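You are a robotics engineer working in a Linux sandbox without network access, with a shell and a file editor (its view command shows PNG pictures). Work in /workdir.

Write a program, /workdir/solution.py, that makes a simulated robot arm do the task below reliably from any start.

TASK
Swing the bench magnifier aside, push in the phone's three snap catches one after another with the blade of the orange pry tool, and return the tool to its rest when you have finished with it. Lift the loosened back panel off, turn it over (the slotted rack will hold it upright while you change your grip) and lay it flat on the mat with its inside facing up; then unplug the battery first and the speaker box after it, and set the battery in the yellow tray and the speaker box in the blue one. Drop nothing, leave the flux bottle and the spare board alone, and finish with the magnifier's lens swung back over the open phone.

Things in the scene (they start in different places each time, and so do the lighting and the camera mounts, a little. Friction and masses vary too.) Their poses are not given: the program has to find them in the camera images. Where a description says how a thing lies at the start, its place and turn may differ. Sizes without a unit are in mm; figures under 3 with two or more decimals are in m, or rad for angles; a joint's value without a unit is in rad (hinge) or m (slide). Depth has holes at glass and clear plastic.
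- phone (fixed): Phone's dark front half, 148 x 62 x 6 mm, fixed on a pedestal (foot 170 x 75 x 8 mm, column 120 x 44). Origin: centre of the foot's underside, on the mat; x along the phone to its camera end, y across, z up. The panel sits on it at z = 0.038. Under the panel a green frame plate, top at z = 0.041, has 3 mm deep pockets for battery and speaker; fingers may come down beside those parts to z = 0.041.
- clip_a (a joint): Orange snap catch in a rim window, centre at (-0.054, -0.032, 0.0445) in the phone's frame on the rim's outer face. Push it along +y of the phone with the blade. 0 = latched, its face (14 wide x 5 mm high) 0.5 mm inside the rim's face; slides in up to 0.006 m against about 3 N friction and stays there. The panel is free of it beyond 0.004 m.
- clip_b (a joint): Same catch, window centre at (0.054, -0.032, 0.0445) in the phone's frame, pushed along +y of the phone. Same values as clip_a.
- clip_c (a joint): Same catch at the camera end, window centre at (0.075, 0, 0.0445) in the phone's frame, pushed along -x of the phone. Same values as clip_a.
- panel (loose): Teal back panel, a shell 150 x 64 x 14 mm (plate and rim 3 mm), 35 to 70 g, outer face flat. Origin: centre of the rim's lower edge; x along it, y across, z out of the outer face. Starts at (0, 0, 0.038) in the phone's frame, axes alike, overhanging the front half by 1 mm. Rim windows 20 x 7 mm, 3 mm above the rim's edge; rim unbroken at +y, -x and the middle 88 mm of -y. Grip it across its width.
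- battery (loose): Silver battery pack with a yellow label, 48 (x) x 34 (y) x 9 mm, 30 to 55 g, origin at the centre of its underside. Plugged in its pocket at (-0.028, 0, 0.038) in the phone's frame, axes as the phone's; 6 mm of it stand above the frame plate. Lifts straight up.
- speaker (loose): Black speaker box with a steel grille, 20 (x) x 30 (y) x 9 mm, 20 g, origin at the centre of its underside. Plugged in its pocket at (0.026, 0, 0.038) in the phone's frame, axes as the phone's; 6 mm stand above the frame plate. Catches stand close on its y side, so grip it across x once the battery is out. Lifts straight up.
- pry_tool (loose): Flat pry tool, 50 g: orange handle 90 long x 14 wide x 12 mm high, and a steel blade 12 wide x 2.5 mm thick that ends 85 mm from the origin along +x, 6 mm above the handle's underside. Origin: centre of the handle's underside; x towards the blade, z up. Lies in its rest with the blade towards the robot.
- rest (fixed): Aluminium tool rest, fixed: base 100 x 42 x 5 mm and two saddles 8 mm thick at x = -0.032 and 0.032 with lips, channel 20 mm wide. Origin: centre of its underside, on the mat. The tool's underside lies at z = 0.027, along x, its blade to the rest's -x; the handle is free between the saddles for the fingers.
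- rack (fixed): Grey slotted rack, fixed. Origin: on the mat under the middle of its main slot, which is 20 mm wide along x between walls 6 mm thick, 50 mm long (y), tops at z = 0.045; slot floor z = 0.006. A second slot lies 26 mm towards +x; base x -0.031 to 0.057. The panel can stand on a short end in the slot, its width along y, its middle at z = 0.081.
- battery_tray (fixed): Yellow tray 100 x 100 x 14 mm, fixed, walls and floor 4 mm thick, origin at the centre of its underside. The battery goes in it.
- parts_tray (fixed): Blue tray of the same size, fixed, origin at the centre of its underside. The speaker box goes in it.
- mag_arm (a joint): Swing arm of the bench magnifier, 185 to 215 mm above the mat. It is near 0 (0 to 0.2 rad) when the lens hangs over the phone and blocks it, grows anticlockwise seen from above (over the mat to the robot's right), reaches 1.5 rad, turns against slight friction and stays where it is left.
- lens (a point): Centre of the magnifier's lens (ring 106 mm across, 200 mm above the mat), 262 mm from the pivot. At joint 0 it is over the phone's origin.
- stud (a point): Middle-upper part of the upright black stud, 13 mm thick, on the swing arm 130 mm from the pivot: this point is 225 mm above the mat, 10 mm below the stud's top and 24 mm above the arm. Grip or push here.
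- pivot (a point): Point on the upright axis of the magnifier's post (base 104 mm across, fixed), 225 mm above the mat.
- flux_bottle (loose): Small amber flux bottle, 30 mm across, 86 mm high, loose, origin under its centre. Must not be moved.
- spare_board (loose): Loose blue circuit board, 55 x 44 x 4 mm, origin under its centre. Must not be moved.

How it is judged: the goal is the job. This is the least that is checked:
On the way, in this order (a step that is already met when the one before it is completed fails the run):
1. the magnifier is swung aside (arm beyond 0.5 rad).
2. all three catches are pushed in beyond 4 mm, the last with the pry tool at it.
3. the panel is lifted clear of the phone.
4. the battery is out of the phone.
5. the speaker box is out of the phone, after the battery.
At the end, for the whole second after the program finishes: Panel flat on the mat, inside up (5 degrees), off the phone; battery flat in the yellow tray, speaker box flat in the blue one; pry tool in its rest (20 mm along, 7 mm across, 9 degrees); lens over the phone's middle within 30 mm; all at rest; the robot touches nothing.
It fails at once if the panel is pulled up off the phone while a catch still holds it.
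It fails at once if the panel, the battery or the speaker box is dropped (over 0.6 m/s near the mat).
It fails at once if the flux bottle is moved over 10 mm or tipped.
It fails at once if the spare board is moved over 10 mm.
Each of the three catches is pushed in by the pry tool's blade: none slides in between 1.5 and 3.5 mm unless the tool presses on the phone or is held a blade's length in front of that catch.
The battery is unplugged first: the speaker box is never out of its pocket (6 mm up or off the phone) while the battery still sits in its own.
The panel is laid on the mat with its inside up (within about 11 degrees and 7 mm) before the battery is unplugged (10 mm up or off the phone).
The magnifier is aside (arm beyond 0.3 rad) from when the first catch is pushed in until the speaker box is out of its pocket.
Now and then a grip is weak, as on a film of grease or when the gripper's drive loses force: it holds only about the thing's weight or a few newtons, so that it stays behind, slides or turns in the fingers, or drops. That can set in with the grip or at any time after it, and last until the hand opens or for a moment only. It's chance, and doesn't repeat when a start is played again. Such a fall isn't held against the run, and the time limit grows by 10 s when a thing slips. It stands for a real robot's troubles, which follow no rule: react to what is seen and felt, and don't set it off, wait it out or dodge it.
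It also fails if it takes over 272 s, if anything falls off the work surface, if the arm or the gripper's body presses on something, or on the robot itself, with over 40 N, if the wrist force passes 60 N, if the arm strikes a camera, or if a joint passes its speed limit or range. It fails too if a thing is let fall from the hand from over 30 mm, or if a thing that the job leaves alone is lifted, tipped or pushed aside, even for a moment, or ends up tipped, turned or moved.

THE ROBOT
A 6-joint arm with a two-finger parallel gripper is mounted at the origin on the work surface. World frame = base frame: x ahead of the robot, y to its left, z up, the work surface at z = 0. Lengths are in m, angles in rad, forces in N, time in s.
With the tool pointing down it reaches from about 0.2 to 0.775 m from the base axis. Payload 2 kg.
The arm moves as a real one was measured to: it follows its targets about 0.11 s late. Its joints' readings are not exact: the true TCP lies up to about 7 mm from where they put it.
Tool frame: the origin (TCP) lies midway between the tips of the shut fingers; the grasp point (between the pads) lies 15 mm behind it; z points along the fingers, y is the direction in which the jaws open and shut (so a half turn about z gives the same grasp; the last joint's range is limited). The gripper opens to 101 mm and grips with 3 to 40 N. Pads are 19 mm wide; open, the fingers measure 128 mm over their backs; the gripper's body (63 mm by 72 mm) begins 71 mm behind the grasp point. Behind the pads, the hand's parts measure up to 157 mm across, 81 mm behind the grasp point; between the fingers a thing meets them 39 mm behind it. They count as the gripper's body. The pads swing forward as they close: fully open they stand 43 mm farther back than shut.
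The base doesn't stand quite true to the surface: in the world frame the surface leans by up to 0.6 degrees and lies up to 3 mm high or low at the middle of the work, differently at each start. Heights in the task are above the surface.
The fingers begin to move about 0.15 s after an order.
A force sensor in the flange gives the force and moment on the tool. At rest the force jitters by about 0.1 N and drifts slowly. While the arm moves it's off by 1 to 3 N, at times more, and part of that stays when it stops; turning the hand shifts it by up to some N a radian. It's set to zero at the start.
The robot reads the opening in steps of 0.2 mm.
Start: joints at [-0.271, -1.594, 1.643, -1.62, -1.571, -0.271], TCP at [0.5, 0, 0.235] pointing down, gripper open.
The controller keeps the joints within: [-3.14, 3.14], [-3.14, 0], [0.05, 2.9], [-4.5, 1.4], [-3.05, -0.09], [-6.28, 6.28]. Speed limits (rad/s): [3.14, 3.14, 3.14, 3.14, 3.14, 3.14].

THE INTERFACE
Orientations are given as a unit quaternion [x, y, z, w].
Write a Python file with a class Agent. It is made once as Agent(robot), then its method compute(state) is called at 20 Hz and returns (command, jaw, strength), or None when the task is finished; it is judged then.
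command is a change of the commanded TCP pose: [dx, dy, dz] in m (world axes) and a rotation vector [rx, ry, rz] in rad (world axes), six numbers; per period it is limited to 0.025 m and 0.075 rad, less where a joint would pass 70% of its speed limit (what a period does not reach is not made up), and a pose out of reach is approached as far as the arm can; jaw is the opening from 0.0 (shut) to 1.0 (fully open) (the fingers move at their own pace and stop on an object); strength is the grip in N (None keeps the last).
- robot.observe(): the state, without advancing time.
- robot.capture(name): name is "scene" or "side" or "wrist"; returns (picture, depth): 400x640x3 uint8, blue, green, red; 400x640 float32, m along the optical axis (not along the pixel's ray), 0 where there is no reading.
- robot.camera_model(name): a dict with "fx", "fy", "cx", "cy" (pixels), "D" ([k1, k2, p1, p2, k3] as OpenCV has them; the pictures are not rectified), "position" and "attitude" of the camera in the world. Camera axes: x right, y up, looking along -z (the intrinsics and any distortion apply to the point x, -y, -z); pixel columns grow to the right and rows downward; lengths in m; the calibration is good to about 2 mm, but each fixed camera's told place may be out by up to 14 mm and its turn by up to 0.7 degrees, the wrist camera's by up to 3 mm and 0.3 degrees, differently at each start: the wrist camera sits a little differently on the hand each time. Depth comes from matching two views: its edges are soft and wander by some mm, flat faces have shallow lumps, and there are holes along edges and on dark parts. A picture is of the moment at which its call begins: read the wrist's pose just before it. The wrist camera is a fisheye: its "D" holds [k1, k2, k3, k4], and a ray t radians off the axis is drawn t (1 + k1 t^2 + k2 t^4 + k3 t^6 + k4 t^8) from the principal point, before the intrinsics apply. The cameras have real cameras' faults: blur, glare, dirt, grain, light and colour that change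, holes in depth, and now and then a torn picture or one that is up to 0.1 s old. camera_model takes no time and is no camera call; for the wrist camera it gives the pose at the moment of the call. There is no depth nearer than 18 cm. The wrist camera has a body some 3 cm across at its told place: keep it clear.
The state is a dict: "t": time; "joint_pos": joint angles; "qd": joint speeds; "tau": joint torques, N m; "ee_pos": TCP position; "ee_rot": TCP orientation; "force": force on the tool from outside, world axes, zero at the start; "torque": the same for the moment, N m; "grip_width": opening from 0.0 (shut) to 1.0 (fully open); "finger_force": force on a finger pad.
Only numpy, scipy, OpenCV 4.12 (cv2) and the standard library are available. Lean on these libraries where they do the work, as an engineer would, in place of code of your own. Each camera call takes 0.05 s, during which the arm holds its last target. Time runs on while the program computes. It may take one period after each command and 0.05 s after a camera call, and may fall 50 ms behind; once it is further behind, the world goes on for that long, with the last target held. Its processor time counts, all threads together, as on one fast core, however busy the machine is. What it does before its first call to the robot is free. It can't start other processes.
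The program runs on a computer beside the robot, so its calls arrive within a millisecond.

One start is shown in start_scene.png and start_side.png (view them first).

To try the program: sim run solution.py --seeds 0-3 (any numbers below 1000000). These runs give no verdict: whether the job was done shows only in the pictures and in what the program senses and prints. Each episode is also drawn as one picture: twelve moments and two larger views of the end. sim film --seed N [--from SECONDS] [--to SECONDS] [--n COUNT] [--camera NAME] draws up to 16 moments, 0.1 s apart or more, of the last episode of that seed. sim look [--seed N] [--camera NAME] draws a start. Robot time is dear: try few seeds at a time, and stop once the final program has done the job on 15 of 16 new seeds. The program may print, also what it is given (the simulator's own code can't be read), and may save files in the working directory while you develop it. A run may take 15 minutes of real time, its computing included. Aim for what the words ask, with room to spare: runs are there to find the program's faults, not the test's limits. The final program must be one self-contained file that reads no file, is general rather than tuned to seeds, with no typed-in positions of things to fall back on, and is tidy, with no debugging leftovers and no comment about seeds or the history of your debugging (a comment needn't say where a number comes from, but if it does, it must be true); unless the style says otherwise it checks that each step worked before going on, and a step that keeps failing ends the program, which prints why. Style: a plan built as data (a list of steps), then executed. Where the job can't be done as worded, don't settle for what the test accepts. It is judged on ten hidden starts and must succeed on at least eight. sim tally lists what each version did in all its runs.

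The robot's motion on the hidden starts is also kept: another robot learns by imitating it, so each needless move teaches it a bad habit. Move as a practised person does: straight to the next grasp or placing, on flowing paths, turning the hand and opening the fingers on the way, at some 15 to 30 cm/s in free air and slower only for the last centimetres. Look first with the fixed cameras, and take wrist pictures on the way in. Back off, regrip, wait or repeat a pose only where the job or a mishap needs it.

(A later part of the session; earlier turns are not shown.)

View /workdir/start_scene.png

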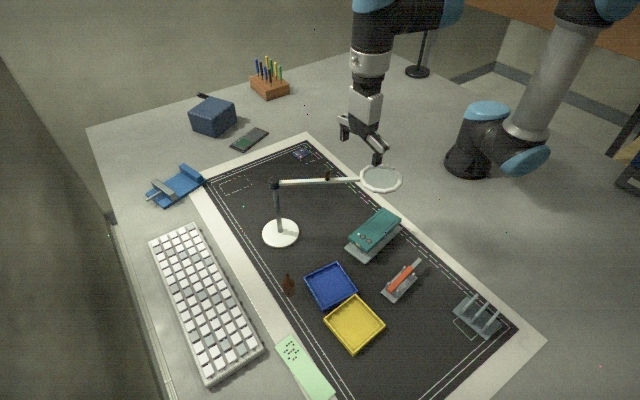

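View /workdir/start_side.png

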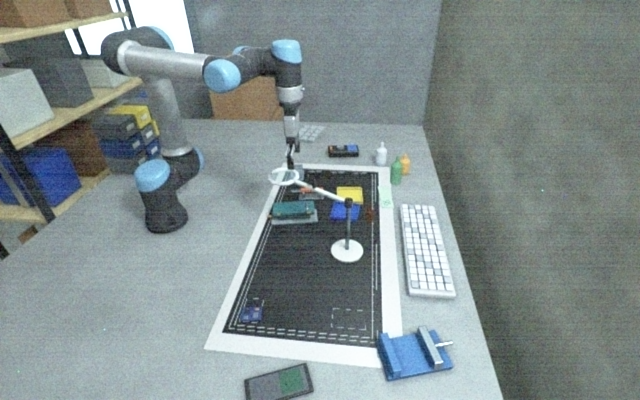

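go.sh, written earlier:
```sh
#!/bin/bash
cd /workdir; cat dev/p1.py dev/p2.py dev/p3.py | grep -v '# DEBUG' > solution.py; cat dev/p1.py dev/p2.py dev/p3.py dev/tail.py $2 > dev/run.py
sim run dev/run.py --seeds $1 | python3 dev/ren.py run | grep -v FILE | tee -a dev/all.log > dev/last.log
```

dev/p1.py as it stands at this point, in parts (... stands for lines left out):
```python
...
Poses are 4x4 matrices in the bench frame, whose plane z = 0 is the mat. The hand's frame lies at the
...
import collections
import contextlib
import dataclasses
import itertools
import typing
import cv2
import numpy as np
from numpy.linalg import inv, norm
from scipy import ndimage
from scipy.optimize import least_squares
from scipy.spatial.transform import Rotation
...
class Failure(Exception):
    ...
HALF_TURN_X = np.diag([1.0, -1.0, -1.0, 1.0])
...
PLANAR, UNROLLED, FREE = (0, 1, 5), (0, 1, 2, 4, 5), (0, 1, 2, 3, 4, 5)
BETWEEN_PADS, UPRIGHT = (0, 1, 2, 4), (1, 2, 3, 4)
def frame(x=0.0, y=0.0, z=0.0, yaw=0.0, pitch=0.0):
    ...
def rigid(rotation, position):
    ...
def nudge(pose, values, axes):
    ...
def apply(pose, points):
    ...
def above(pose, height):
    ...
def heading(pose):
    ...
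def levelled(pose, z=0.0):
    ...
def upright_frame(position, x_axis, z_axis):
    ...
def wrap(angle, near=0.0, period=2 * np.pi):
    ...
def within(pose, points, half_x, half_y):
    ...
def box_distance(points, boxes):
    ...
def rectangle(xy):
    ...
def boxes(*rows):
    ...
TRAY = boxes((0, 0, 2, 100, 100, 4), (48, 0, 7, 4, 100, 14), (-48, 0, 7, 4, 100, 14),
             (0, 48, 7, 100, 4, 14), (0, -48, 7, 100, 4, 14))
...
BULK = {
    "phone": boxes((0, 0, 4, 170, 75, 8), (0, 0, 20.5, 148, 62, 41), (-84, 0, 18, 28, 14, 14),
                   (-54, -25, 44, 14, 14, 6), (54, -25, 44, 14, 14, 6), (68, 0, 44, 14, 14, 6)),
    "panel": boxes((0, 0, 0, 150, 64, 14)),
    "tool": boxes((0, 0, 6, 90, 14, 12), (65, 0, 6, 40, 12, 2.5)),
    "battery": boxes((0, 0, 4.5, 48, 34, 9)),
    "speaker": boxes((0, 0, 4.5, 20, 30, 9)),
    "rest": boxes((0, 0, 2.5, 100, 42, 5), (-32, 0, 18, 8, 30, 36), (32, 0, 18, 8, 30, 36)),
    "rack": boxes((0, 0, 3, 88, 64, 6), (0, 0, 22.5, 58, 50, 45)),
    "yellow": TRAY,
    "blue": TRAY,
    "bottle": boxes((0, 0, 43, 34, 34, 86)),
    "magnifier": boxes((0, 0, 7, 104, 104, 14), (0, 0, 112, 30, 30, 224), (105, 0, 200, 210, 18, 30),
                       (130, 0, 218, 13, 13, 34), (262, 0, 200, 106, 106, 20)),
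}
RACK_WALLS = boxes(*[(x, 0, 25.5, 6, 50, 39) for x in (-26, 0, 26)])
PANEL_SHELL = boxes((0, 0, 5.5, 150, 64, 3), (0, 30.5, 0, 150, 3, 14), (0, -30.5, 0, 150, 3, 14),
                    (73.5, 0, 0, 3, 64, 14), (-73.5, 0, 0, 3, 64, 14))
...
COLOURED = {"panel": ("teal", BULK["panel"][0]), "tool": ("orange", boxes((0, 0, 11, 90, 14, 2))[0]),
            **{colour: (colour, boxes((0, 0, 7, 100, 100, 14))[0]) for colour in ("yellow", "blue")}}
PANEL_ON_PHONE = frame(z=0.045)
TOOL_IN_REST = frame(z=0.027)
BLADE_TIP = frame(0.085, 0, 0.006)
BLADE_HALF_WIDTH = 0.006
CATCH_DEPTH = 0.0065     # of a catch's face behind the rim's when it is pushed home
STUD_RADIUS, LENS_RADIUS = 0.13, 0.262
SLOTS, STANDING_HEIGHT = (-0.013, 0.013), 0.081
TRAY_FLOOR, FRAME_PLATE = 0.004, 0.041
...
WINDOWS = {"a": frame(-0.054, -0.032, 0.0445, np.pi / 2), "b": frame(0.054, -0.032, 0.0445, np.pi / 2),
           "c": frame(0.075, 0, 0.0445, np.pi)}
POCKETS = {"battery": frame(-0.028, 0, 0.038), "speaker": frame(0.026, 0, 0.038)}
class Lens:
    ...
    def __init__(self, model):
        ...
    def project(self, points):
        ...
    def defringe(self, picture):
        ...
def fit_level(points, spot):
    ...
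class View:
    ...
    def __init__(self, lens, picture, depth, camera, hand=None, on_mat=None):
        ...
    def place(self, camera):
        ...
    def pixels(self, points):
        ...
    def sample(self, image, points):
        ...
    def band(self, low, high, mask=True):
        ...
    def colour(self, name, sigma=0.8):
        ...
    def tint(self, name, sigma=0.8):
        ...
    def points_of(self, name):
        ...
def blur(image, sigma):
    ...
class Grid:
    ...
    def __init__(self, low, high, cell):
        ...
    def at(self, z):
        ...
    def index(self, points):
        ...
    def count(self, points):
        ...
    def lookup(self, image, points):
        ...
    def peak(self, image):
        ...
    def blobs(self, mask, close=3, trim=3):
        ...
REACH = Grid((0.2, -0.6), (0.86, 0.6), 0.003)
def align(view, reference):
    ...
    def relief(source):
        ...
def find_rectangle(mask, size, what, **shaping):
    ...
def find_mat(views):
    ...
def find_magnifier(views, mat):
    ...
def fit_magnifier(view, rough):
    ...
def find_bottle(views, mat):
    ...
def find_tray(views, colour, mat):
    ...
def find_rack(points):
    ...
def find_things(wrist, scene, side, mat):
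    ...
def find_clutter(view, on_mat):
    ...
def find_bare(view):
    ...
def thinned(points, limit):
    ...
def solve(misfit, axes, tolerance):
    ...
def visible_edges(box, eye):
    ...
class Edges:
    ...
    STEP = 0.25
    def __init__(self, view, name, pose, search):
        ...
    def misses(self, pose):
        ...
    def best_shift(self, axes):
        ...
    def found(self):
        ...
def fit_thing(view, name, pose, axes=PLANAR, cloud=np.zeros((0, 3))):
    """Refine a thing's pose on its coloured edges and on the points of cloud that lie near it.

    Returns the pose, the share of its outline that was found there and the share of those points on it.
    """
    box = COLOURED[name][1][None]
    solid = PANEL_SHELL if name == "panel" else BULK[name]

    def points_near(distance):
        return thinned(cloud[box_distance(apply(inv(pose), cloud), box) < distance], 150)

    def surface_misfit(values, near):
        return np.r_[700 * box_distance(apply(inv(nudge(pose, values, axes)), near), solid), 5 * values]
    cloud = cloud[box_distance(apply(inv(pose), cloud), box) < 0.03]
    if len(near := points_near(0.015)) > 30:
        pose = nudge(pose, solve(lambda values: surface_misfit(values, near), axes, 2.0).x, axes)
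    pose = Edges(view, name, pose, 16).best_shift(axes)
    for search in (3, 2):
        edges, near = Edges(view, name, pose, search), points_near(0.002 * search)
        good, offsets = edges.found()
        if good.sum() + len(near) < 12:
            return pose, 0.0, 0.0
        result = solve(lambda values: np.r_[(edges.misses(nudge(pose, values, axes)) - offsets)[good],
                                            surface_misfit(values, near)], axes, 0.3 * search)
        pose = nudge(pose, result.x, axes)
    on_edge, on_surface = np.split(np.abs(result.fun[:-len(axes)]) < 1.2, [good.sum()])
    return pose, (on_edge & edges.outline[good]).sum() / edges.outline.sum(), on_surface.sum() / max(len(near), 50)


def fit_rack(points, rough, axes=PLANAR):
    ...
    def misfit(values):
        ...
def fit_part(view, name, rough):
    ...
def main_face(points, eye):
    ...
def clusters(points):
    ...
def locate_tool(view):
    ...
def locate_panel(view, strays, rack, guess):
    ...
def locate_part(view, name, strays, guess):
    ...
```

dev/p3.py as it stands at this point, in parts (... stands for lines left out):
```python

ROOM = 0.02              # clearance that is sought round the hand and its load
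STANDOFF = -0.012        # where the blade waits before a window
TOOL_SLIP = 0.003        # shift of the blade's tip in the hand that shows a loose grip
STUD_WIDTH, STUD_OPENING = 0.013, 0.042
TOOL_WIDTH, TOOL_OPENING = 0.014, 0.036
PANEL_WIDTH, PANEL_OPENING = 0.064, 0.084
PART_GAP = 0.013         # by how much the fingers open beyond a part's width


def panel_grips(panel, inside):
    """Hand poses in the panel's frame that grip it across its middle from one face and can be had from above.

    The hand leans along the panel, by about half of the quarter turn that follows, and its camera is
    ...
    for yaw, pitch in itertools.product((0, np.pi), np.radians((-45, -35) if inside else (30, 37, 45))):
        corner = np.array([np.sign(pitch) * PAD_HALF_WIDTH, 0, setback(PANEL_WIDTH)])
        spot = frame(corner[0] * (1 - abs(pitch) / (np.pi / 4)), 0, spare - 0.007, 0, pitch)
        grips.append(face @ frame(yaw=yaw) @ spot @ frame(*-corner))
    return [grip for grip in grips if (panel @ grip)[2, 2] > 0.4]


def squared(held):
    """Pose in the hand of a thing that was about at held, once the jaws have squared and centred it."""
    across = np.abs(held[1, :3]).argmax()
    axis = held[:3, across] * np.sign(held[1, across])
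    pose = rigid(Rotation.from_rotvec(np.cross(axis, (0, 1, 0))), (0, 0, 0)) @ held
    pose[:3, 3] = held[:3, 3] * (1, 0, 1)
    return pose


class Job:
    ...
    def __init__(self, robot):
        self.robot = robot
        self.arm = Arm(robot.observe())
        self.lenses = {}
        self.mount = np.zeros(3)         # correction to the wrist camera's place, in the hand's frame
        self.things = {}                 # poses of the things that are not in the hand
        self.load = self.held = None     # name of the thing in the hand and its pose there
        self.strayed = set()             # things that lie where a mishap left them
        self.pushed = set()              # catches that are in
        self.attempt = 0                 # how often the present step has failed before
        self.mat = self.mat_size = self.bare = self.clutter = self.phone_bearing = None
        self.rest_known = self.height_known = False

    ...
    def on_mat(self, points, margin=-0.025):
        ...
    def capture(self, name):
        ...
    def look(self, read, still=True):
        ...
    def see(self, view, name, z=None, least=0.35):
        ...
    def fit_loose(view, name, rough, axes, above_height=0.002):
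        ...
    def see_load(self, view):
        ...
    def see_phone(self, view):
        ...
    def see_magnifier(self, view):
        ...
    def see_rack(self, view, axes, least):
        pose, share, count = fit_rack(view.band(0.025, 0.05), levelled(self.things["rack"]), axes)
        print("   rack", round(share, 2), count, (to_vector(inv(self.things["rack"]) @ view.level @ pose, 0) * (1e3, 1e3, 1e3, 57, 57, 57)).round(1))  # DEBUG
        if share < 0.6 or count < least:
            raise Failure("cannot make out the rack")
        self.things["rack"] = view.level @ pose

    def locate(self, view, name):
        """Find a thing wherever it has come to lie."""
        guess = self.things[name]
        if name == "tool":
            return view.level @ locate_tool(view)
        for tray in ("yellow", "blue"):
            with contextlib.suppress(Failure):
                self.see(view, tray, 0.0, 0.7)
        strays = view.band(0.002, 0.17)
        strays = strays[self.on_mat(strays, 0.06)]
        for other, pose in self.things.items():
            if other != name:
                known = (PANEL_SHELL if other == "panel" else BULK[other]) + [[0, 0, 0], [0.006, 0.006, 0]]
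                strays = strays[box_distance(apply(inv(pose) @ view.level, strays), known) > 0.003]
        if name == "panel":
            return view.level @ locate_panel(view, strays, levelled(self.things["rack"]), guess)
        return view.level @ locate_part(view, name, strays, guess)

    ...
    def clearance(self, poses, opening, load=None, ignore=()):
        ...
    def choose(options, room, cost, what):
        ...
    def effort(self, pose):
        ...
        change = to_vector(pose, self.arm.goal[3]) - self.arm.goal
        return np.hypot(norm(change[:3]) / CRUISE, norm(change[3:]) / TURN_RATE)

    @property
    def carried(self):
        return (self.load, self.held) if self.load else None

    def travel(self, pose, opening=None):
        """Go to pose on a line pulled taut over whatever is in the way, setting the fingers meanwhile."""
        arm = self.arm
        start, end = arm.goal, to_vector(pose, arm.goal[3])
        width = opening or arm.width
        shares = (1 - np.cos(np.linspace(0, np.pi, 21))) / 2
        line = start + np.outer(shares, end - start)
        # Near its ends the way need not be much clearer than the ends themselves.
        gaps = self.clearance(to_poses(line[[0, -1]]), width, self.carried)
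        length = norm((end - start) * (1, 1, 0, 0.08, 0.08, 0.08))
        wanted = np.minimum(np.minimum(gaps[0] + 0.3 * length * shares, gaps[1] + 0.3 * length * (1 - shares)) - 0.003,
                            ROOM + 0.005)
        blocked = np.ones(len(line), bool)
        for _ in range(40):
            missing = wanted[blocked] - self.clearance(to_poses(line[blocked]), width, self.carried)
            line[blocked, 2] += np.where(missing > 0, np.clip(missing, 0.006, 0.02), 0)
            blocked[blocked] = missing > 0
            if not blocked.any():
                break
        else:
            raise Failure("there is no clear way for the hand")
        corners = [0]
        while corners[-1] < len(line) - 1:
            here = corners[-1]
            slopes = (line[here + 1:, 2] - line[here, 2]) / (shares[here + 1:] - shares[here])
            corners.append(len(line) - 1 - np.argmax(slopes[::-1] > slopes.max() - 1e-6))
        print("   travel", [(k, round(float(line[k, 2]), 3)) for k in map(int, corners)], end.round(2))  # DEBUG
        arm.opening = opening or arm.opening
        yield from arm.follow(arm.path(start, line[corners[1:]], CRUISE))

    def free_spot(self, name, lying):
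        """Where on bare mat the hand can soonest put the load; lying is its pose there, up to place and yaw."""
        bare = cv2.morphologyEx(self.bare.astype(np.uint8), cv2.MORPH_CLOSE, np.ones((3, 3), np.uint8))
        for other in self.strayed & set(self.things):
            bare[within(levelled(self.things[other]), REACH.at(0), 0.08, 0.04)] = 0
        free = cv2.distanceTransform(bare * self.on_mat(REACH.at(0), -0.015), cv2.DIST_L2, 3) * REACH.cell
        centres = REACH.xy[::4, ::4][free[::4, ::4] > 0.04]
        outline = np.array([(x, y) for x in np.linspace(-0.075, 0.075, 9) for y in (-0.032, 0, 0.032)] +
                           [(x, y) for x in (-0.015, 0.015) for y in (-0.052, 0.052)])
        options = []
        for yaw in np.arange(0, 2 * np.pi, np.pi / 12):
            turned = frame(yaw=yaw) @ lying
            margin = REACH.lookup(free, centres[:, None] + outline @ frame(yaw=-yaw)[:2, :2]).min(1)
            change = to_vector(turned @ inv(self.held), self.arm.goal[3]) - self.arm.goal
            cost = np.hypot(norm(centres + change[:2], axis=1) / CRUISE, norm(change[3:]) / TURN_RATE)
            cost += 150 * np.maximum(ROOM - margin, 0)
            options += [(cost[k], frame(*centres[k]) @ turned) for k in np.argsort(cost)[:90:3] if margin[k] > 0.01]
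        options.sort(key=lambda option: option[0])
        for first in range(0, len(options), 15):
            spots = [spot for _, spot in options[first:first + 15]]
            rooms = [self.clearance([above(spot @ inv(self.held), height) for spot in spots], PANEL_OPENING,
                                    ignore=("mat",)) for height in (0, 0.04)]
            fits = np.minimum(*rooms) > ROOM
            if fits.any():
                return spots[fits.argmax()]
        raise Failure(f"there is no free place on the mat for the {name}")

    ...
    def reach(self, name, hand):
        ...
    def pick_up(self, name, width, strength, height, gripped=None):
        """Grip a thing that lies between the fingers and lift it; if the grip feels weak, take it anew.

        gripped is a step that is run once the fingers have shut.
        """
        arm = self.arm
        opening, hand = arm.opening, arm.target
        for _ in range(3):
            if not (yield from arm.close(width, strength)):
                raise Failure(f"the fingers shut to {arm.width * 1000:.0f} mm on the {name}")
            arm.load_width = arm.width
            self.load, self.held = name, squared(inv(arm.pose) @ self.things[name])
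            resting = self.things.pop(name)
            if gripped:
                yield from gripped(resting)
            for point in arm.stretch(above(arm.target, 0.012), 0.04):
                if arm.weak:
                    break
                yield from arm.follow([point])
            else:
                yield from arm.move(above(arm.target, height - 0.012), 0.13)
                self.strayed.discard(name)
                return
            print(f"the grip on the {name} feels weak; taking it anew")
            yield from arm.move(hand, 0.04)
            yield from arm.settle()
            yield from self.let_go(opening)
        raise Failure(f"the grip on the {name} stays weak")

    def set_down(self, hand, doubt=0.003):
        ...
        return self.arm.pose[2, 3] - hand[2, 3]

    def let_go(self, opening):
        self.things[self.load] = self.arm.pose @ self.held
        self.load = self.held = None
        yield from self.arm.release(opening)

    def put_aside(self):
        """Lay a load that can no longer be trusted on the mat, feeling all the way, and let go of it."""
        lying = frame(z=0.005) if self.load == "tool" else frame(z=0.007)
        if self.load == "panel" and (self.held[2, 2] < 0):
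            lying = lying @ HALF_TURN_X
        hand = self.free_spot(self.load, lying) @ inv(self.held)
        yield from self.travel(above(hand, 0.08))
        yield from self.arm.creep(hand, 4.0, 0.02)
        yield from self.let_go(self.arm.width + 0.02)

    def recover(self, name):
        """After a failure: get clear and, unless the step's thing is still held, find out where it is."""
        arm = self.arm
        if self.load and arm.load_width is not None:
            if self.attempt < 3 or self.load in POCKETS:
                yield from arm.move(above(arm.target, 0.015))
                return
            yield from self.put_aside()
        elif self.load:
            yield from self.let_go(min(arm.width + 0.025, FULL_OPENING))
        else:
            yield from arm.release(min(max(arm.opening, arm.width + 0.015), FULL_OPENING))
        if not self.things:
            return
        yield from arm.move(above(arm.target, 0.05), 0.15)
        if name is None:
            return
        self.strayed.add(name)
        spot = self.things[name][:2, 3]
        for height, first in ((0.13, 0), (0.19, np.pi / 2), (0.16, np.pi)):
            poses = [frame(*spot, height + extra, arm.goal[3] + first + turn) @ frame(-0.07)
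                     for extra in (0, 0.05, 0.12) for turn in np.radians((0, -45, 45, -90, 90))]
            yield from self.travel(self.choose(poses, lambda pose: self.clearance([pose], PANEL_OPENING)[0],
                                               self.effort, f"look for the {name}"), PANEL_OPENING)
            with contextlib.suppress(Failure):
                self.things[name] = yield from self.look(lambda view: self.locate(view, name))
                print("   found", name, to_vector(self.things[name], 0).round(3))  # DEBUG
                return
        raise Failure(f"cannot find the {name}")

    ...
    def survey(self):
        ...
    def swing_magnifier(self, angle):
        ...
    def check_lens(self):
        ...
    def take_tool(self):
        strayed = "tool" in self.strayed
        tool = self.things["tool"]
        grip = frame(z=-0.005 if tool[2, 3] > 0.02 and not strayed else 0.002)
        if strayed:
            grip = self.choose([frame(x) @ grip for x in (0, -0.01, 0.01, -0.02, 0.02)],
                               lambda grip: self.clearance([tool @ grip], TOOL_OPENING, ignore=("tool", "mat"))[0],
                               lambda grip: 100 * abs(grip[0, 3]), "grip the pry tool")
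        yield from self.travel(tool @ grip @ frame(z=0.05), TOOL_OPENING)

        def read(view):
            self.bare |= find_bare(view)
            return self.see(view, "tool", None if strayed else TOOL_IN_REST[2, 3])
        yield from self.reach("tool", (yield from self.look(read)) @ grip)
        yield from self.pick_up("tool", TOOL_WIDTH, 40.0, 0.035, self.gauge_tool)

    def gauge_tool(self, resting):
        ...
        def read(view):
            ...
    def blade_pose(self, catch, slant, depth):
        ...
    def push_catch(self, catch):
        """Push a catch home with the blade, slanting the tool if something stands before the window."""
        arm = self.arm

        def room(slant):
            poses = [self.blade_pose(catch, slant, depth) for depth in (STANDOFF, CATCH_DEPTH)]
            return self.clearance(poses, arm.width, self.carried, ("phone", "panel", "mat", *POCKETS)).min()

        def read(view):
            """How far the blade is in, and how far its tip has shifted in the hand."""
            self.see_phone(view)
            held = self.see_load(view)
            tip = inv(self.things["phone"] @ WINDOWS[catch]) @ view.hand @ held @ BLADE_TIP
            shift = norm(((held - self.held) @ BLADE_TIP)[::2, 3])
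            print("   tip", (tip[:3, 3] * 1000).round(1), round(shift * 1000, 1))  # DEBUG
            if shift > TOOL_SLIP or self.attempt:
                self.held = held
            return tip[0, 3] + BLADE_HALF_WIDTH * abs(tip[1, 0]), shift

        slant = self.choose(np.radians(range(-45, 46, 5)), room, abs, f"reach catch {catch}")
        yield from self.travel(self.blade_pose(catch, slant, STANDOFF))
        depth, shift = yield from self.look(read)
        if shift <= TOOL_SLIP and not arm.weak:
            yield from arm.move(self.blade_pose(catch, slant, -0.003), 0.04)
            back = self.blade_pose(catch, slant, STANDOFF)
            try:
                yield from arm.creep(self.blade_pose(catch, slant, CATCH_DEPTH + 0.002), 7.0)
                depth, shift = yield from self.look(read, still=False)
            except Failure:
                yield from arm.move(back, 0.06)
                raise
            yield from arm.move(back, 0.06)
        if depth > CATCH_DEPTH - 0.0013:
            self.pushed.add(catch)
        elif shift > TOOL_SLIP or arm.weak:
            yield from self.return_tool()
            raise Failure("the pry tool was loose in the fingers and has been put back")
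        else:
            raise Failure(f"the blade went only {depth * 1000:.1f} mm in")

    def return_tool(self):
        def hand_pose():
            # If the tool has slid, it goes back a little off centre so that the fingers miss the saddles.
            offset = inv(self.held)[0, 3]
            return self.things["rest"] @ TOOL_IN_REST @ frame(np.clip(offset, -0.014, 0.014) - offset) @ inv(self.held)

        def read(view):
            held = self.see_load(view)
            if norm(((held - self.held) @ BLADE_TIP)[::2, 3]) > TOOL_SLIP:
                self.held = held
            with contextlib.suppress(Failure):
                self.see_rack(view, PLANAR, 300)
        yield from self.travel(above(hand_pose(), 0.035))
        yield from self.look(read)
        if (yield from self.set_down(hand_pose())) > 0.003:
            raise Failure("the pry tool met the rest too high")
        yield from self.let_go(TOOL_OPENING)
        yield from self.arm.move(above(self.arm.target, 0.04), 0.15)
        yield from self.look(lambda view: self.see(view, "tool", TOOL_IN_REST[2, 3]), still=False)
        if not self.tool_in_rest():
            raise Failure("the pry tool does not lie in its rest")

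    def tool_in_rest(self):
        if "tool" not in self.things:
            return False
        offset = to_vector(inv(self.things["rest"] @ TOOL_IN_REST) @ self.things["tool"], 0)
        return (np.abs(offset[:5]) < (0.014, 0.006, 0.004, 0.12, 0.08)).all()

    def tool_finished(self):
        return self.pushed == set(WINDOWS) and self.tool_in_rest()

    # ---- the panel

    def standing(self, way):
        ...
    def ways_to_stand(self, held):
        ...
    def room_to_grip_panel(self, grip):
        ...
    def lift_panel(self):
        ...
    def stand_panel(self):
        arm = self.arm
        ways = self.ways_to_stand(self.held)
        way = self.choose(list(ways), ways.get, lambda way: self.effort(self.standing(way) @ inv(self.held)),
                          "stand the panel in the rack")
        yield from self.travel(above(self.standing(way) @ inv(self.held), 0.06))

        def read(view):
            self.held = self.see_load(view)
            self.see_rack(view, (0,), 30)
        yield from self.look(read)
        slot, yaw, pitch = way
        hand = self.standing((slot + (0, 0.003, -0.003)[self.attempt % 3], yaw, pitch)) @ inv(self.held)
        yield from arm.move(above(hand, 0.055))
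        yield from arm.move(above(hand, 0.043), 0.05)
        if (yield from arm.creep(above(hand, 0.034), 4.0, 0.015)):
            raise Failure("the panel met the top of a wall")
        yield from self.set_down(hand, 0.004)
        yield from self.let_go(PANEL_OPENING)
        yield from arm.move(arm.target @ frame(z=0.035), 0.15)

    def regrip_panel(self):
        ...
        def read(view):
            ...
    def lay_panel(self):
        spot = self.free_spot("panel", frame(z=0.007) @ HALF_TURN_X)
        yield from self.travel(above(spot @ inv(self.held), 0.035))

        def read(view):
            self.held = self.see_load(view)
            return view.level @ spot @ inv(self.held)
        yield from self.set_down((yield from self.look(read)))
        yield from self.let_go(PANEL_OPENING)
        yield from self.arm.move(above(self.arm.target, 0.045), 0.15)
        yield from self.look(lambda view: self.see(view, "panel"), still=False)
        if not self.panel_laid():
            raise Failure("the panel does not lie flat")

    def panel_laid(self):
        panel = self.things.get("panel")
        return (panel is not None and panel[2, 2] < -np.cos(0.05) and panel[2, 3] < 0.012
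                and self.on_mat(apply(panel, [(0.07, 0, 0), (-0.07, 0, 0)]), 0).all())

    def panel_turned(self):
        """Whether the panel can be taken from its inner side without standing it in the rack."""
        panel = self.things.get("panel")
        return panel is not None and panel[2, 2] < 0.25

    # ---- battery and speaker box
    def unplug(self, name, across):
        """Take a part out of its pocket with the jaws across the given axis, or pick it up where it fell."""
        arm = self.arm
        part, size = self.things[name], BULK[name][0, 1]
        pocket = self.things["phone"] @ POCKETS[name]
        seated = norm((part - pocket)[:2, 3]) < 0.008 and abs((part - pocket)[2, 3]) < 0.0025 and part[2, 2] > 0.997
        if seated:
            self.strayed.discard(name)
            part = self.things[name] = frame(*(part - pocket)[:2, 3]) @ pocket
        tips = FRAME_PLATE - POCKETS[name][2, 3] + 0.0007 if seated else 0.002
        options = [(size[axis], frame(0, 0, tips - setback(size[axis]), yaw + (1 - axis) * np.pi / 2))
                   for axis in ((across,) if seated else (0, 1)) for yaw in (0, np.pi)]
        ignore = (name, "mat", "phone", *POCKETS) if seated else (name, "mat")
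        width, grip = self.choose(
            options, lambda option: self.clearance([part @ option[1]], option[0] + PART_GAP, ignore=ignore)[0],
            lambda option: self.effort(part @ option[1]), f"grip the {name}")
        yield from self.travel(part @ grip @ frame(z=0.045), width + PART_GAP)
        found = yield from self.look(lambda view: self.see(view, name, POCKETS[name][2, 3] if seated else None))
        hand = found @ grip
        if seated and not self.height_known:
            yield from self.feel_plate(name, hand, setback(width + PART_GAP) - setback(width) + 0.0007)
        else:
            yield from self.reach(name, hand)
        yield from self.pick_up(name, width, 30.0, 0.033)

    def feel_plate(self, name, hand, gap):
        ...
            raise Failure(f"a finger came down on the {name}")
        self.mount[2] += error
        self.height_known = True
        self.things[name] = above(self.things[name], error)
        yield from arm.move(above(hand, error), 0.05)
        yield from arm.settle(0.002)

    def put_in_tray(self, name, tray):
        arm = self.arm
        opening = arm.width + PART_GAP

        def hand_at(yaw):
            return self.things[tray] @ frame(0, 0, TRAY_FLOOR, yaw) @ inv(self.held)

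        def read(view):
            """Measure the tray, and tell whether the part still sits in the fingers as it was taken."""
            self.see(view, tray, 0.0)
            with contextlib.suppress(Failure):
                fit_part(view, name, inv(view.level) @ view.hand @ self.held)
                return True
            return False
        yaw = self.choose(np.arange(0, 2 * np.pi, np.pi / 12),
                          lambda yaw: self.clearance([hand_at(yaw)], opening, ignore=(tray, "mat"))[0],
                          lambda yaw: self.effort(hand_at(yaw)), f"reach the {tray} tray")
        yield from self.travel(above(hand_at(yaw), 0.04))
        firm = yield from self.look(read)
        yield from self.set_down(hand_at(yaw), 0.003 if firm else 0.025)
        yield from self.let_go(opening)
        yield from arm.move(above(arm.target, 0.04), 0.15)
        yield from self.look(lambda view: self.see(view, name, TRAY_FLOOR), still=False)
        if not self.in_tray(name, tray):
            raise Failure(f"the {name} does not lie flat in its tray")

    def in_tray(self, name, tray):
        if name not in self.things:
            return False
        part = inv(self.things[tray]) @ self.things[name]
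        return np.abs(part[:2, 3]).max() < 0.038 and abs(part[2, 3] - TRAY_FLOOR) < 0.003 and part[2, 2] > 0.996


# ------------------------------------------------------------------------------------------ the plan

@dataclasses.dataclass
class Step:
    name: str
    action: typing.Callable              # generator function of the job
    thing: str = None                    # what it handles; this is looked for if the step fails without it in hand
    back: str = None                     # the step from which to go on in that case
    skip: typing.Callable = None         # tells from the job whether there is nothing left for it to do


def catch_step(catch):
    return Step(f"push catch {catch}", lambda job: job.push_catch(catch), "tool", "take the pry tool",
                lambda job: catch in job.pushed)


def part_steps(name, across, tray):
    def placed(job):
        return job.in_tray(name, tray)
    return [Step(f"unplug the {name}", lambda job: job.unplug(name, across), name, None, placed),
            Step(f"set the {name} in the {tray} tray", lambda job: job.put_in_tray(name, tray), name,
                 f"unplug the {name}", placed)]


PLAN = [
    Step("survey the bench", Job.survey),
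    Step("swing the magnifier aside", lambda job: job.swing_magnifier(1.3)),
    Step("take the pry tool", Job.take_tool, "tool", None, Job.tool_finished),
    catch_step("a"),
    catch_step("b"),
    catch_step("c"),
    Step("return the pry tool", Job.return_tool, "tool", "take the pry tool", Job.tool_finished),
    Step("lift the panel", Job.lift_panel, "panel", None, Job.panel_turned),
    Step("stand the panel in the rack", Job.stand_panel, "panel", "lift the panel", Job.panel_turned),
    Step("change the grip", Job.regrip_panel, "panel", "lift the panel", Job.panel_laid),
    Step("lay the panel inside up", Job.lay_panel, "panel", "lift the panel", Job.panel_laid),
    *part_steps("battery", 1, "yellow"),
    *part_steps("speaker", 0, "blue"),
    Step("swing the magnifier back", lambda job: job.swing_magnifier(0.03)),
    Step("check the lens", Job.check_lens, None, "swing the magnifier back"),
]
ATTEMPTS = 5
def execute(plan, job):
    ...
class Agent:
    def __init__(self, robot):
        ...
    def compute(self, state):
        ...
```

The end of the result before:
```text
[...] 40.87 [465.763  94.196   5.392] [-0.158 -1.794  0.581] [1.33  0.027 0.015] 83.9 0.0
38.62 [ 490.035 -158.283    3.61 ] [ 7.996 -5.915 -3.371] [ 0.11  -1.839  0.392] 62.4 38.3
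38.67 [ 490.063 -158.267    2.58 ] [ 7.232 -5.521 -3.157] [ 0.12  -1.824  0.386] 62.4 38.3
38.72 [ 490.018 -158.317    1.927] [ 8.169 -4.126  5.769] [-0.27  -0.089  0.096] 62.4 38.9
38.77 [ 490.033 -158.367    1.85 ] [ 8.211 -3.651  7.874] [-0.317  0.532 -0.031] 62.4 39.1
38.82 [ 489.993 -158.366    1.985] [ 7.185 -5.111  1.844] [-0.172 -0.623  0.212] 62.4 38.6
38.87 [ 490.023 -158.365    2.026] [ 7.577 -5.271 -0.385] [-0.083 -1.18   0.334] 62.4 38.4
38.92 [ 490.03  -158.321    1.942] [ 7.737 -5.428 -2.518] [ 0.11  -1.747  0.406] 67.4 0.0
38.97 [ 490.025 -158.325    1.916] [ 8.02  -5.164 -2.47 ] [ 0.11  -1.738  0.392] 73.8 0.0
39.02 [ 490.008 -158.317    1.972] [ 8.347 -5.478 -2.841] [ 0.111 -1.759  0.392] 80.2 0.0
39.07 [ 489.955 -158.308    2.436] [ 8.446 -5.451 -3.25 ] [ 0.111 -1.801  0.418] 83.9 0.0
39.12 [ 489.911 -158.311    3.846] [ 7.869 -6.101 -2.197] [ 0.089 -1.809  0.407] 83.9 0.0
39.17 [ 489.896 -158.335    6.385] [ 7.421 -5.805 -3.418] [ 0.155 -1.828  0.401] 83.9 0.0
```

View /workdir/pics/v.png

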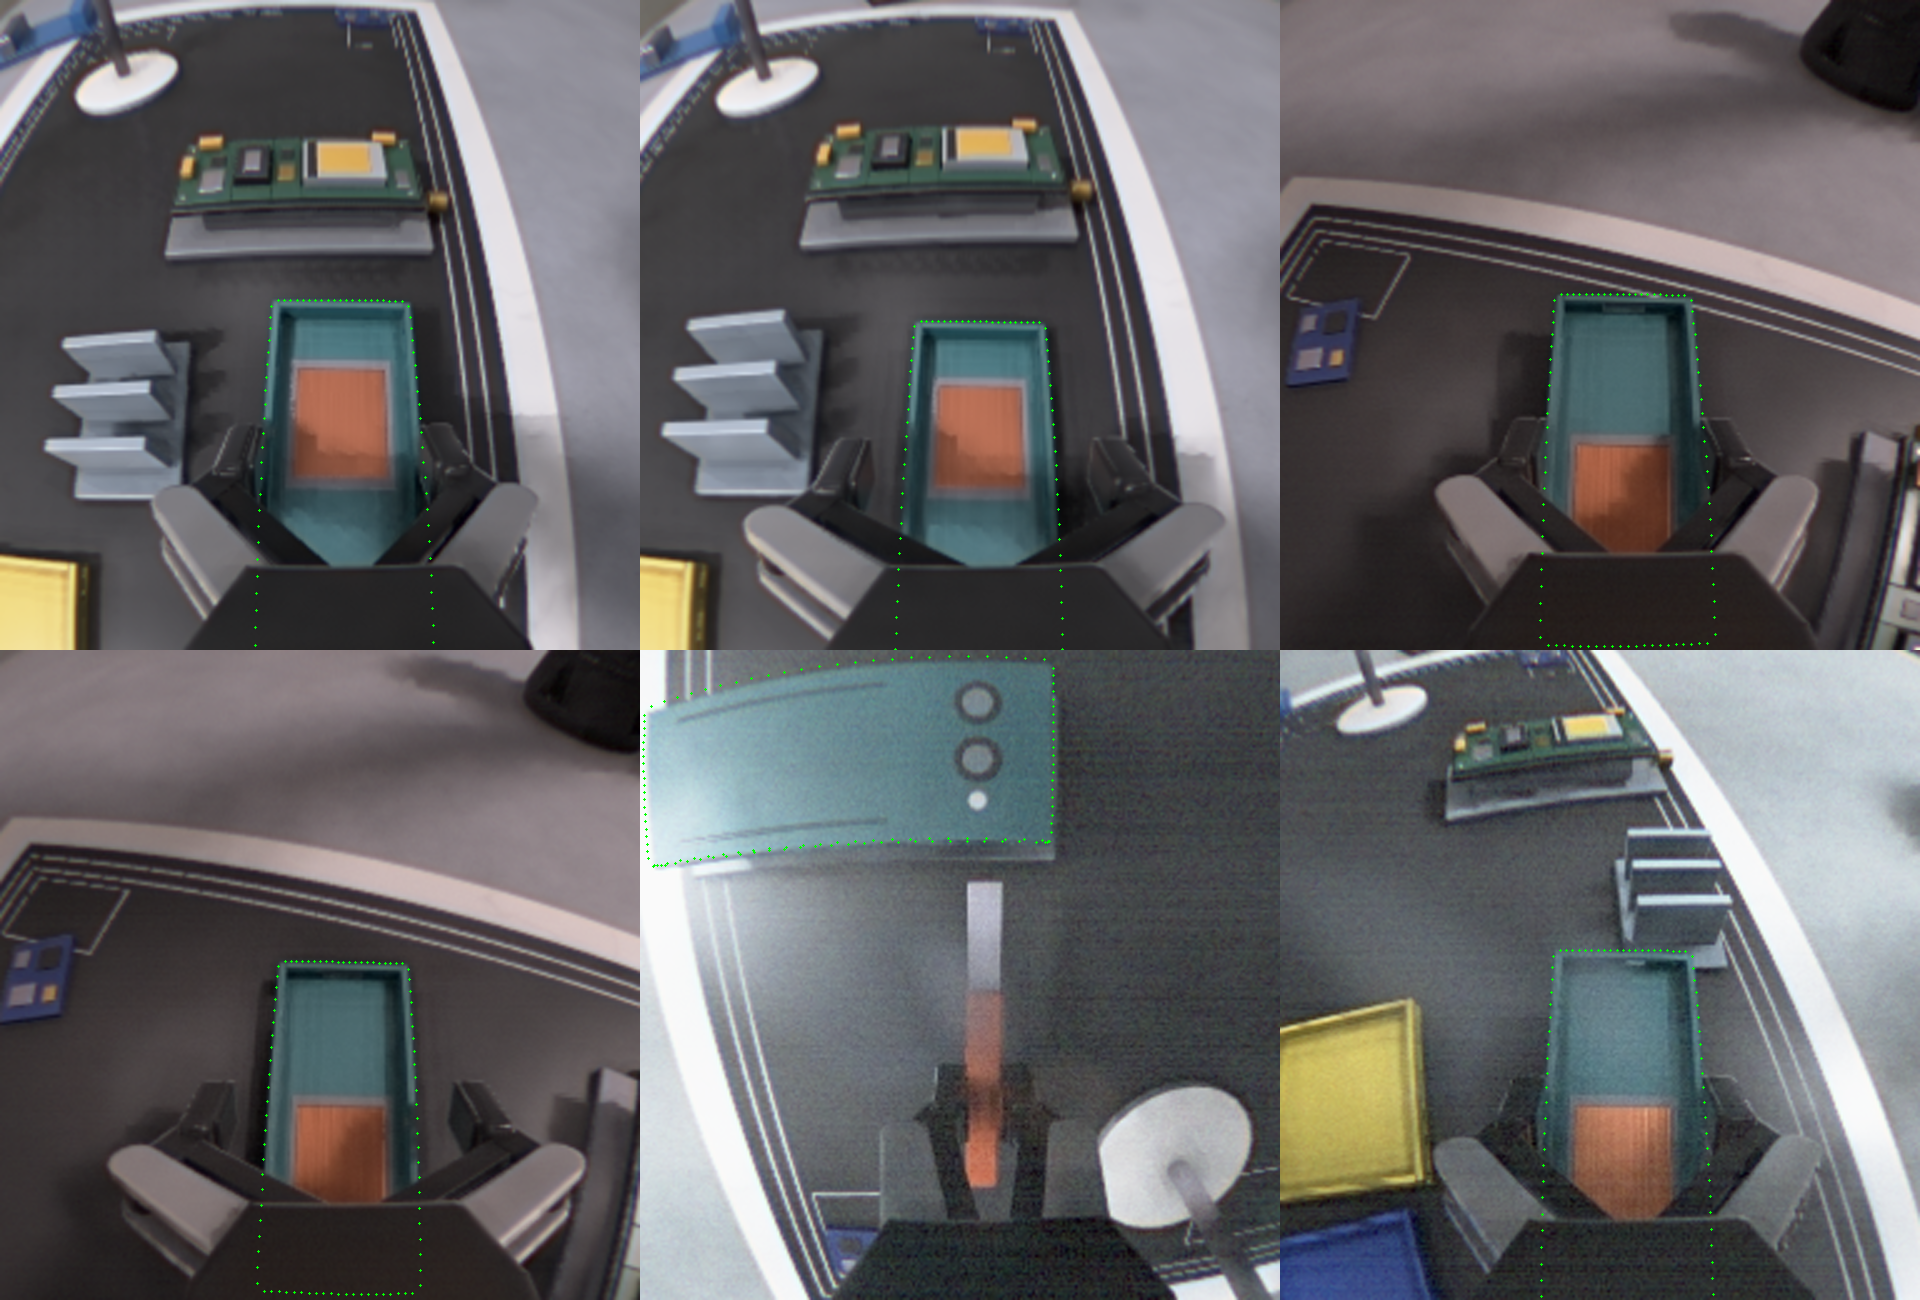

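```bash
cd /workdir; python3 - <<'E'
s=open('dev/p1.py').read()
s=s.replace('''    solid = PANEL_SHELL if name == "panel" else BULK[name]

''','''    solid = BULK[name]
    if name == "panel" and apply(inv(pose), view.camera[:3, 3])[2] < 0:
        # Seen from inside. The plate is thickened outwards so that its hidden face cannot draw the points.
        solid = np.vstack([PANEL_SHELL, boxes((0, 0, 24, 150, 64, 40))])

''')
open('dev/p1.py','w').write(s)

s=open('dev/p3.py').read()
a=s.index('    def travel('); b=s.index('    def free_spot')
s=s[:a]+'''    def travel(self, pose, opening=None):
        """Go to pose, straight or on a line pulled taut over what is in the way, setting the fingers meanwhile."""
        arm = self.arm
        start, end = arm.goal, to_vector(pose, arm.goal[3])
        shares = (1 - np.cos(np.linspace(0, np.pi, 21))) / 2
        line = start + np.outer(shares, end - start)

        def gaps_at(vectors):
            return self.clearance(to_poses(vectors), opening or arm.width, self.carried)
        gaps = gaps_at(line)
        least = min(gaps[0], gaps[-1], ROOM) - 0.003
        corners = [0, len(line) - 1]
        if gaps.min() < least:
            # Near its ends the way need not be much clearer than the ends themselves.
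            length = norm((end - start) * (1, 1, 0, 0.08, 0.08, 0.08))
            wanted = np.minimum(gaps[0] + 0.3 * length * shares, gaps[-1] + 0.3 * length * (1 - shares)) - 0.003
            wanted = np.minimum(wanted, ROOM + 0.005)
            for _ in range(40):
                blocked = gaps < wanted
                if not blocked.any():
                    break
                line[blocked, 2] += np.clip((wanted - gaps)[blocked], 0.006, 0.02)
                gaps[blocked] = gaps_at(line[blocked])
            corners = upper_hull(shares, line[:, 2])
        path = arm.path(start, line[corners[1:]], CRUISE)
        print("   travel", round(line[:, 2].max(), 3), end.round(2), round(gaps_at(path).min(), 3))  # DEBUG
        if gaps_at(path).min() < min(least, 0.005) - 0.005:
            raise Failure("there is no clear way for the hand")
        arm.opening = opening or arm.opening
        yield from arm.follow(path)

'''+s[b:]
s=s.replace('''def squared(held):''','''def upper_hull(x, y):
    """Indices of the points at which a string pulled taut over the points (x rising) bends."""
    corners = [0]
    while corners[-1] < len(x) - 1:
        here = corners[-1]
        corners.append(here + 1 + np.argmax((y[here + 1:] - y[here]) / (x[here + 1:] - x[here])))
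    return corners


def squared(held):''')
s=s.replace('''            rooms = [self.clearance([above(spot @ inv(self.held), height) for spot in spots], PANEL_OPENING,
                                    ignore=("mat",)) for height in (0, 0.04)]
            fits = np.minimum(*rooms) > ROOM
''','''            hands = [above(spot @ inv(self.held), height) for spot in spots for height in np.arange(0, 0.22, 0.035)]
            fits = self.clearance(hands, PANEL_OPENING, ignore=("mat",)).reshape(len(spots), -1).min(1) > ROOM
''')
# finished flags
s=s.replace('''        self.pushed = set()              # catches that are in
''','''        self.pushed = set()              # catches that are in
        self.placed = set()              # things that have been seen to lie where they belong
''')
s=s.replace('''    def locate(self, view, name):
        """Find a thing wherever it has come to lie."""
        guess = self.things[name]
        if name == "tool":
            return view.level @ locate_tool(view)
''','''    def locate(self, view, name):
        """Find a thing wherever it has come to lie."""
        if name == "tool":
            return locate_tool(view)
''').replace('''            return view.level @ locate_panel(view, strays, levelled(self.things["rack"]), guess)
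        return view.level @ locate_part(view, name, strays, guess)
''','''            return locate_panel(view, strays, levelled(self.things["rack"]), self.things[name])
        return locate_part(view, name, strays, self.things[name])

    def note_place(self, view, name):
        """Note whether a thing that the view has just shown lies where the job wants it in the end."""
        pose = inv(view.level) @ self.things[name]
        if name == "panel":
            there = (pose[2, 2] < -np.cos(0.05) and pose[2, 3] < 0.0105
                     and self.on_mat(apply(pose, [(0.07, 0, 0), (-0.07, 0, 0)]), 0).all())
        elif name == "tool":
            offset = to_vector(inv(levelled(self.things["rest"]) @ TOOL_IN_REST) @ pose, 0)
            there = (np.abs(offset[:5]) < (0.015, 0.007, 0.003, 0.1, 0.06)).all()
        else:
            there = (within(self.things[TRAYS[name]], pose[:3, 3], 0.04, 0.04)
                     and abs(pose[2, 3] - TRAY_FLOOR) < 0.0025 and pose[2, 2] > np.cos(0.06))
        print("   place", name, there, to_vector(pose, 0).round(4))  # DEBUG
        if there:
            self.placed.add(name)
''')
s=s.replace('''    def put_aside(self):''','''    def leave(self, opening, z):
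        """Let go of the load where it belongs, see that it lies there (level at height z, if given), and rise."""
        name = self.load
        yield from self.let_go(opening)

        def read(view):
            self.see(view, name, z)
            self.note_place(view, name)
            if name not in self.placed:
                raise Failure(f"the {name} does not lie as it should")
        yield from self.look(read, still=False)
        yield from self.arm.move(above(self.arm.target, 0.04), 0.15)

    def put_aside(self):''')
s=s.replace('''                self.things[name] = yield from self.look(lambda view: self.locate(view, name))
''','''                yield from self.look(read)
''').replace('''        spot = self.things[name][:2, 3]
''','''        spot = self.things[name][:2, 3]

        def read(view):
            self.things[name] = view.level @ self.locate(view, name)
            self.note_place(view, name)
''')
a=s.index('''        yield from self.let_go(TOOL_OPENING)'''); b=s.index("    def tool_finished")
s=s[:a]+"        yield from self.leave(TOOL_OPENING, TOOL_IN_REST[2, 3])\n\n"+s[b:]
s=s.replace("and self.tool_in_rest()",'and "tool" in self.placed')
s=s.replace("                self.strayed.discard(name)\n                return","                self.strayed.discard(name)\n                return")
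s=s.replace("            resting = self.things.pop(name)\n","            resting = self.things.pop(name)\n            self.placed.discard(name)\n")
a=s.index('''        yield from self.let_go(PANEL_OPENING)
        yield from self.arm.move(above(self.arm.target, 0.045), 0.15)'''); b=s.index("    def panel_turned")
s=s[:a]+'''        yield from self.leave(PANEL_OPENING, None)

    def panel_laid(self):
        return "panel" in self.placed

'''+s[b:]
a=s.index('''        yield from self.let_go(opening)
        yield from arm.move(above(arm.target, 0.04), 0.15)
        yield from self.look(lambda view: self.see(view, name, TRAY'''); b=s.index("\n\n# ------------------------------------------------------------------------------------------ the plan")
s=s[:a]+"        yield from self.leave(opening, TRAY_FLOOR)\n"+s[b:]
s=s.replace('''    def put_in_tray(self, name, tray):
        arm = self.arm
        opening = arm.width + PART_GAP
''','''    def put_in_tray(self, name):
        tray, opening = TRAYS[name], self.arm.width + PART_GAP
''').replace('''def part_steps(name, across, tray):
    def placed(job):
        return job.in_tray(name, tray)''','''def part_steps(name, across):
    def placed(job):
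        return name in job.placed''').replace('''Step(f"set the {name} in the {tray} tray", lambda job: job.put_in_tray(name, tray), name,''','''Step(f"set the {name} in the {TRAYS[name]} tray", lambda job: job.put_in_tray(name), name,''').replace(', 1, "yellow")',', across=1)').replace(', 0, "blue")',', across=0)')
s=s.replace("range(-45, 46, 5)","range(-55, 56, 5)")
s=s.replace("PART_GAP = 0.013 ",'TRAYS = {"battery": "yellow", "speaker": "blue"}\nPART_GAP = 0.013 ')
open('dev/p3.py','w').write(s)
E
cat > dev/brief.sh <<'E'
grep -E '^seed.*(ran|stopped)|peaks|could not|stopping|again|weak|found|Error|Trace|line |job is done|lens [0-9]|height|down|standing|rack [01]|mount|DROP' dev/last.log | sed -E 's/^ +//; s/peaks \(.*\): //' | awk '/^seed/{printf "\n%s\n",$0;next} /could not|stopping|Error|DROP|found|weak/{printf "\n  %s\n",$0;next} {printf "%s | ",$0}'; echo
E
time dev/go.sh 4,8,9,10; bash dev/brief.sh; grep travel dev/last.log | head -40
```

```text

seed 4: ran (38.74 s, 0.84 s of it while the program computed)
{'wrist_N': 20.37, 'joint_speed': 0.57} | mount 0.8 | rack 0.92 1259 [-2.7  3.  -0.7 -0.4  0.6 -0.1] | down True -0.1 | choose stand the panel in the rack 1 0.055 | rack 0.8 198 [ 4.5 -0.   4.  -0.  -0.5  1. ] | down True -2.2 | standing [ 0.  -1.   5.2  0.  -0.7  0. ] | 
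  36.7 s: could not lay the panel inside up: there is no clear way for the hand

  36.9 s: could not lay the panel inside up: there is no clear way for the hand

  37.1 s: could not lay the panel inside up: there is no clear way for the hand

  37.3 s: could not lay the panel inside up: there is no clear way for the hand

  stopping: there is no clear way for the hand

seed 8: ran (63.65 s, 0.65 s of it while the program computed)
{'wrist_N': 16.91, 'joint_speed': 0.42} | mount 1.9 | rack 0.98 995 [-2.1  0.7 -0.5 -3.1 -0.1 -0. ] | down True -0.1 | 
  the grip on the panel feels weak; taking it anew
choose stand the panel in the rack 0 0.051 | rack 0.82 215 [ 0.5  0.   0.6 -0.   0.3 -0.6] | down True -1.6 | standing [-0.   1.9  0.5  0.   0.1  0.2] | down True 0.4 | height -1.2 | down True 0.1 | down True 0.0 | (again: the speaker is not where it should be ) | lens 9.3 0.038097706889601124 | the job is done | 
seed 9: ran (46.53 s, 0.78 s of it while the program computed)
{'wrist_N': 9.45, 'joint_speed': 0.5} | mount -0.9 | rack 0.95 1353 [ 1.6  0.3 -0.2 -1.9  0.   0.4] | down True -0.1 | choose stand the panel in the rack 1 0.055 | rack 0.0 197 [-0.   0.   8.  -0.  -1.1  1.6] | (again: cannot make out the rack ) | rack 0.0 217 [-0.   0.   7.8 -0.  -1.3  1.4] | (again: cannot make out the rack ) | rack 0.0 190 [-0.   0.   8.2 -0.  -1.1  1.7] | (again: cannot make out the rack ) | 
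  29.5 s: could not stand the panel in the rack: cannot make out the rack
choose stand the panel in the rack 1 0.055 | rack 0.0 229 [-0.   0.   7.8 -0.  -1.2  1.5] | (again: cannot make out the rack ) | rack 0.0 217 [-0.   0.   7.9 -0.  -1.2  1.5] | (again: cannot make out the rack ) | rack 0.0 224 [-0.   0.   7.8 -0.  -1.1  1.6] | (again: cannot make out the rack ) | 
  30.3 s: could not stand the panel in the rack: cannot make out the rack
choose stand the panel in the rack 1 0.055 | rack 0.0 176 [-0.   0.   7.8 -0.  -1.   1.6] | (again: cannot make out the rack ) | rack 0.0 170 [-0.   0.   7.9 -0.  -1.1  1.6] | (again: cannot make out the rack ) | rack 0.0 188 [-0.   0.   7.6 -0.  -1.1  1.5] | (again: cannot make out the rack ) | 
  31.2 s: could not stand the panel in the rack: cannot make out the rack
choose stand the panel in the rack 1 0.055 | rack 0.0 197 [-0.   0.   7.5 -0.  -1.1  1.5] | (again: cannot make out the rack ) | rack 0.0 201 [-0.   0.   7.9 -0.  -1.1  1.5] | (again: cannot make out the rack ) | rack 0.0 219 [-0.   0.   8.1 -0.  -1.2  1.6] | (again: cannot make out the rack ) | 
  32.1 s: could not stand the panel in the rack: cannot make out the rack

  found panel [ 0.464  0.113  0.007 -1.313  0.003  0.002]
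choose stand the panel in the rack 1 0.055 | rack 0.0 206 [-0.   0.   8.6 -0.  -1.2  1.7] | (again: cannot make out the rack ) | rack 0.0 218 [-0.   0.   7.5 -0.  -1.1  1.5] | (again: cannot make out the rack ) | rack 0.0 205 [-0.   0.   7.9 -0.  -1.1  1.6] | (again: cannot make out the rack ) | 
  45.2 s: could not stand the panel in the rack: cannot make out the rack

  stopping: this step has failed 5 times

seed 10: ran (60.48 s, 0.58 s of it while the program computed)
{'wrist_N': 20.4, 'joint_speed': 0.56} | mount 2.6 | rack 0.77 707 [-3.  -3.4 -1.7 -2.   0.4  0. ] | down True -0.0 | choose stand the panel in the rack 1 0.055 | rack 0.89 239 [-0.   0.   0.1  0.  -0.2  0.6] | down True -0.5 | standing [-0.   0.3  4.4  0.   0.2  0.3] | down True -0.4 | height 1.4 | down True 0.0 | down True -0.1 | lens 9.9 0.04201679778593048 | the job is done | 
       travel 0.255 [ 0.59 -0.05  0.26 -0.83  0.    0.  ] 0.027
       travel 0.26 [0.46 0.39 0.07 3.04 0.   0.  ] 0.017
       travel 0.083 [ 0.47 -0.04  0.03  1.36  0.   -0.  ] 0.008
       travel 0.034 [ 0.57 -0.06  0.03  1.35  0.   -0.  ] 0.01
       travel 0.081 [0.71 0.04 0.03 2.92 0.   0.  ] 0.008
       travel 0.116 [0.45 0.38 0.06 3.05 0.   0.01] 0.006
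       travel 0.065 [0.53 0.08 0.07 2.92 0.79 0.01] 0.027
       travel 0.132 [ 0.46  0.2   0.12  1.71 -0.77 -0.  ] 0.019
       travel 0.264 [ 0.56 -0.24  0.04  1.83 -0.79 -0.  ] -0.013
       travel 0.264 [ 0.56 -0.24  0.04  1.83 -0.79 -0.  ] -0.012
       travel 0.259 [ 0.56 -0.24  0.04  1.83 -0.79 -0.  ] -0.012
       travel 0.261 [ 0.56 -0.24  0.04  1.83 -0.79 -0.  ] -0.012
       travel 0.265 [ 0.56 -0.24  0.08  1.83 -0.79 -0.  ] -0.009
       travel 0.255 [ 0.55 -0.18  0.26 -0.58  0.    0.  ] 0.024
       travel 0.26 [0.47 0.18 0.07 3.2  0.   0.  ] 0.018
       travel 0.083 [ 0.43 -0.21  0.03  1.71  0.   -0.  ] 0.008
       travel 0.034 [ 0.54 -0.2   0.03  1.7  -0.   -0.01] 0.009
       travel 0.081 [ 0.64 -0.06  0.03  3.27  0.01 -0.  ] 0.008
       travel 0.074 [ 0.47  0.18  0.06  3.18  0.   -0.  ] 0.008
       travel 0.068 [ 0.46 -0.08  0.07  3.26  0.53 -0.01] 0.034
       travel 0.136 [ 0.47  0.05  0.13  4.48 -1.04  0.  ] 0.019
       travel 0.133 [ 0.63 -0.09  0.04  4.71 -0.78  0.  ] 0.023
       travel 0.083 [ 0.44 -0.08  0.08  3.27  0.   -0.02] 0.028
       travel 0.08 [0.59 0.37 0.04 3.14 0.   0.  ] 0.027
       travel 0.085 [ 0.49 -0.08  0.09  1.7  -0.02 -0.  ] 0.026
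       travel 0.072 [ 0.61  0.09  0.05  1.57  0.   -0.  ] 0.017
       travel 0.259 [ 0.55 -0.32  0.25  0.56 -0.    0.  ] 0.027
       travel 0.255 [ 0.63 -0.15  0.26 -0.7   0.    0.  ] 0.029
       travel 0.26 [0.54 0.23 0.07 3.38 0.   0.  ] 0.018
       travel 0.083 [ 0.51 -0.19  0.03  1.72  0.    0.  ] 0.008
       travel 0.035 [ 0.61 -0.17  0.03  1.68 -0.01  0.  ] 0.01
       travel 0.081 [ 0.71 -0.03  0.03  3.25 -0.   -0.01] 0.008
       travel 0.105 [ 0.54  0.22  0.06  3.33 -0.01  0.  ] 0.008
       travel 0.068 [ 0.53 -0.05  0.07  3.26  0.64 -0.  ] 0.031
       travel 0.127 [ 0.46  0.35  0.13  1.86 -0.92  0.01] 0.018
       travel 0.142 [ 0.45  0.35  0.13  1.86 -0.93  0.01] 0.019
       travel 0.144 [ 0.46  0.35  0.13  1.86 -0.93  0.01] 0.019
       travel 0.144 [ 0.46  0.35  0.13  1.86 -0.93  0.01] 0.019
       travel 0.129 [0.47 0.1  0.08 1.83 0.64 0.  ] 0.018
       travel 0.13 [0.48 0.04 0.13 1.83 0.   0.  ] 0.055

real	1m58.451s
user	0m0.105s
sys	0m0.044s
```

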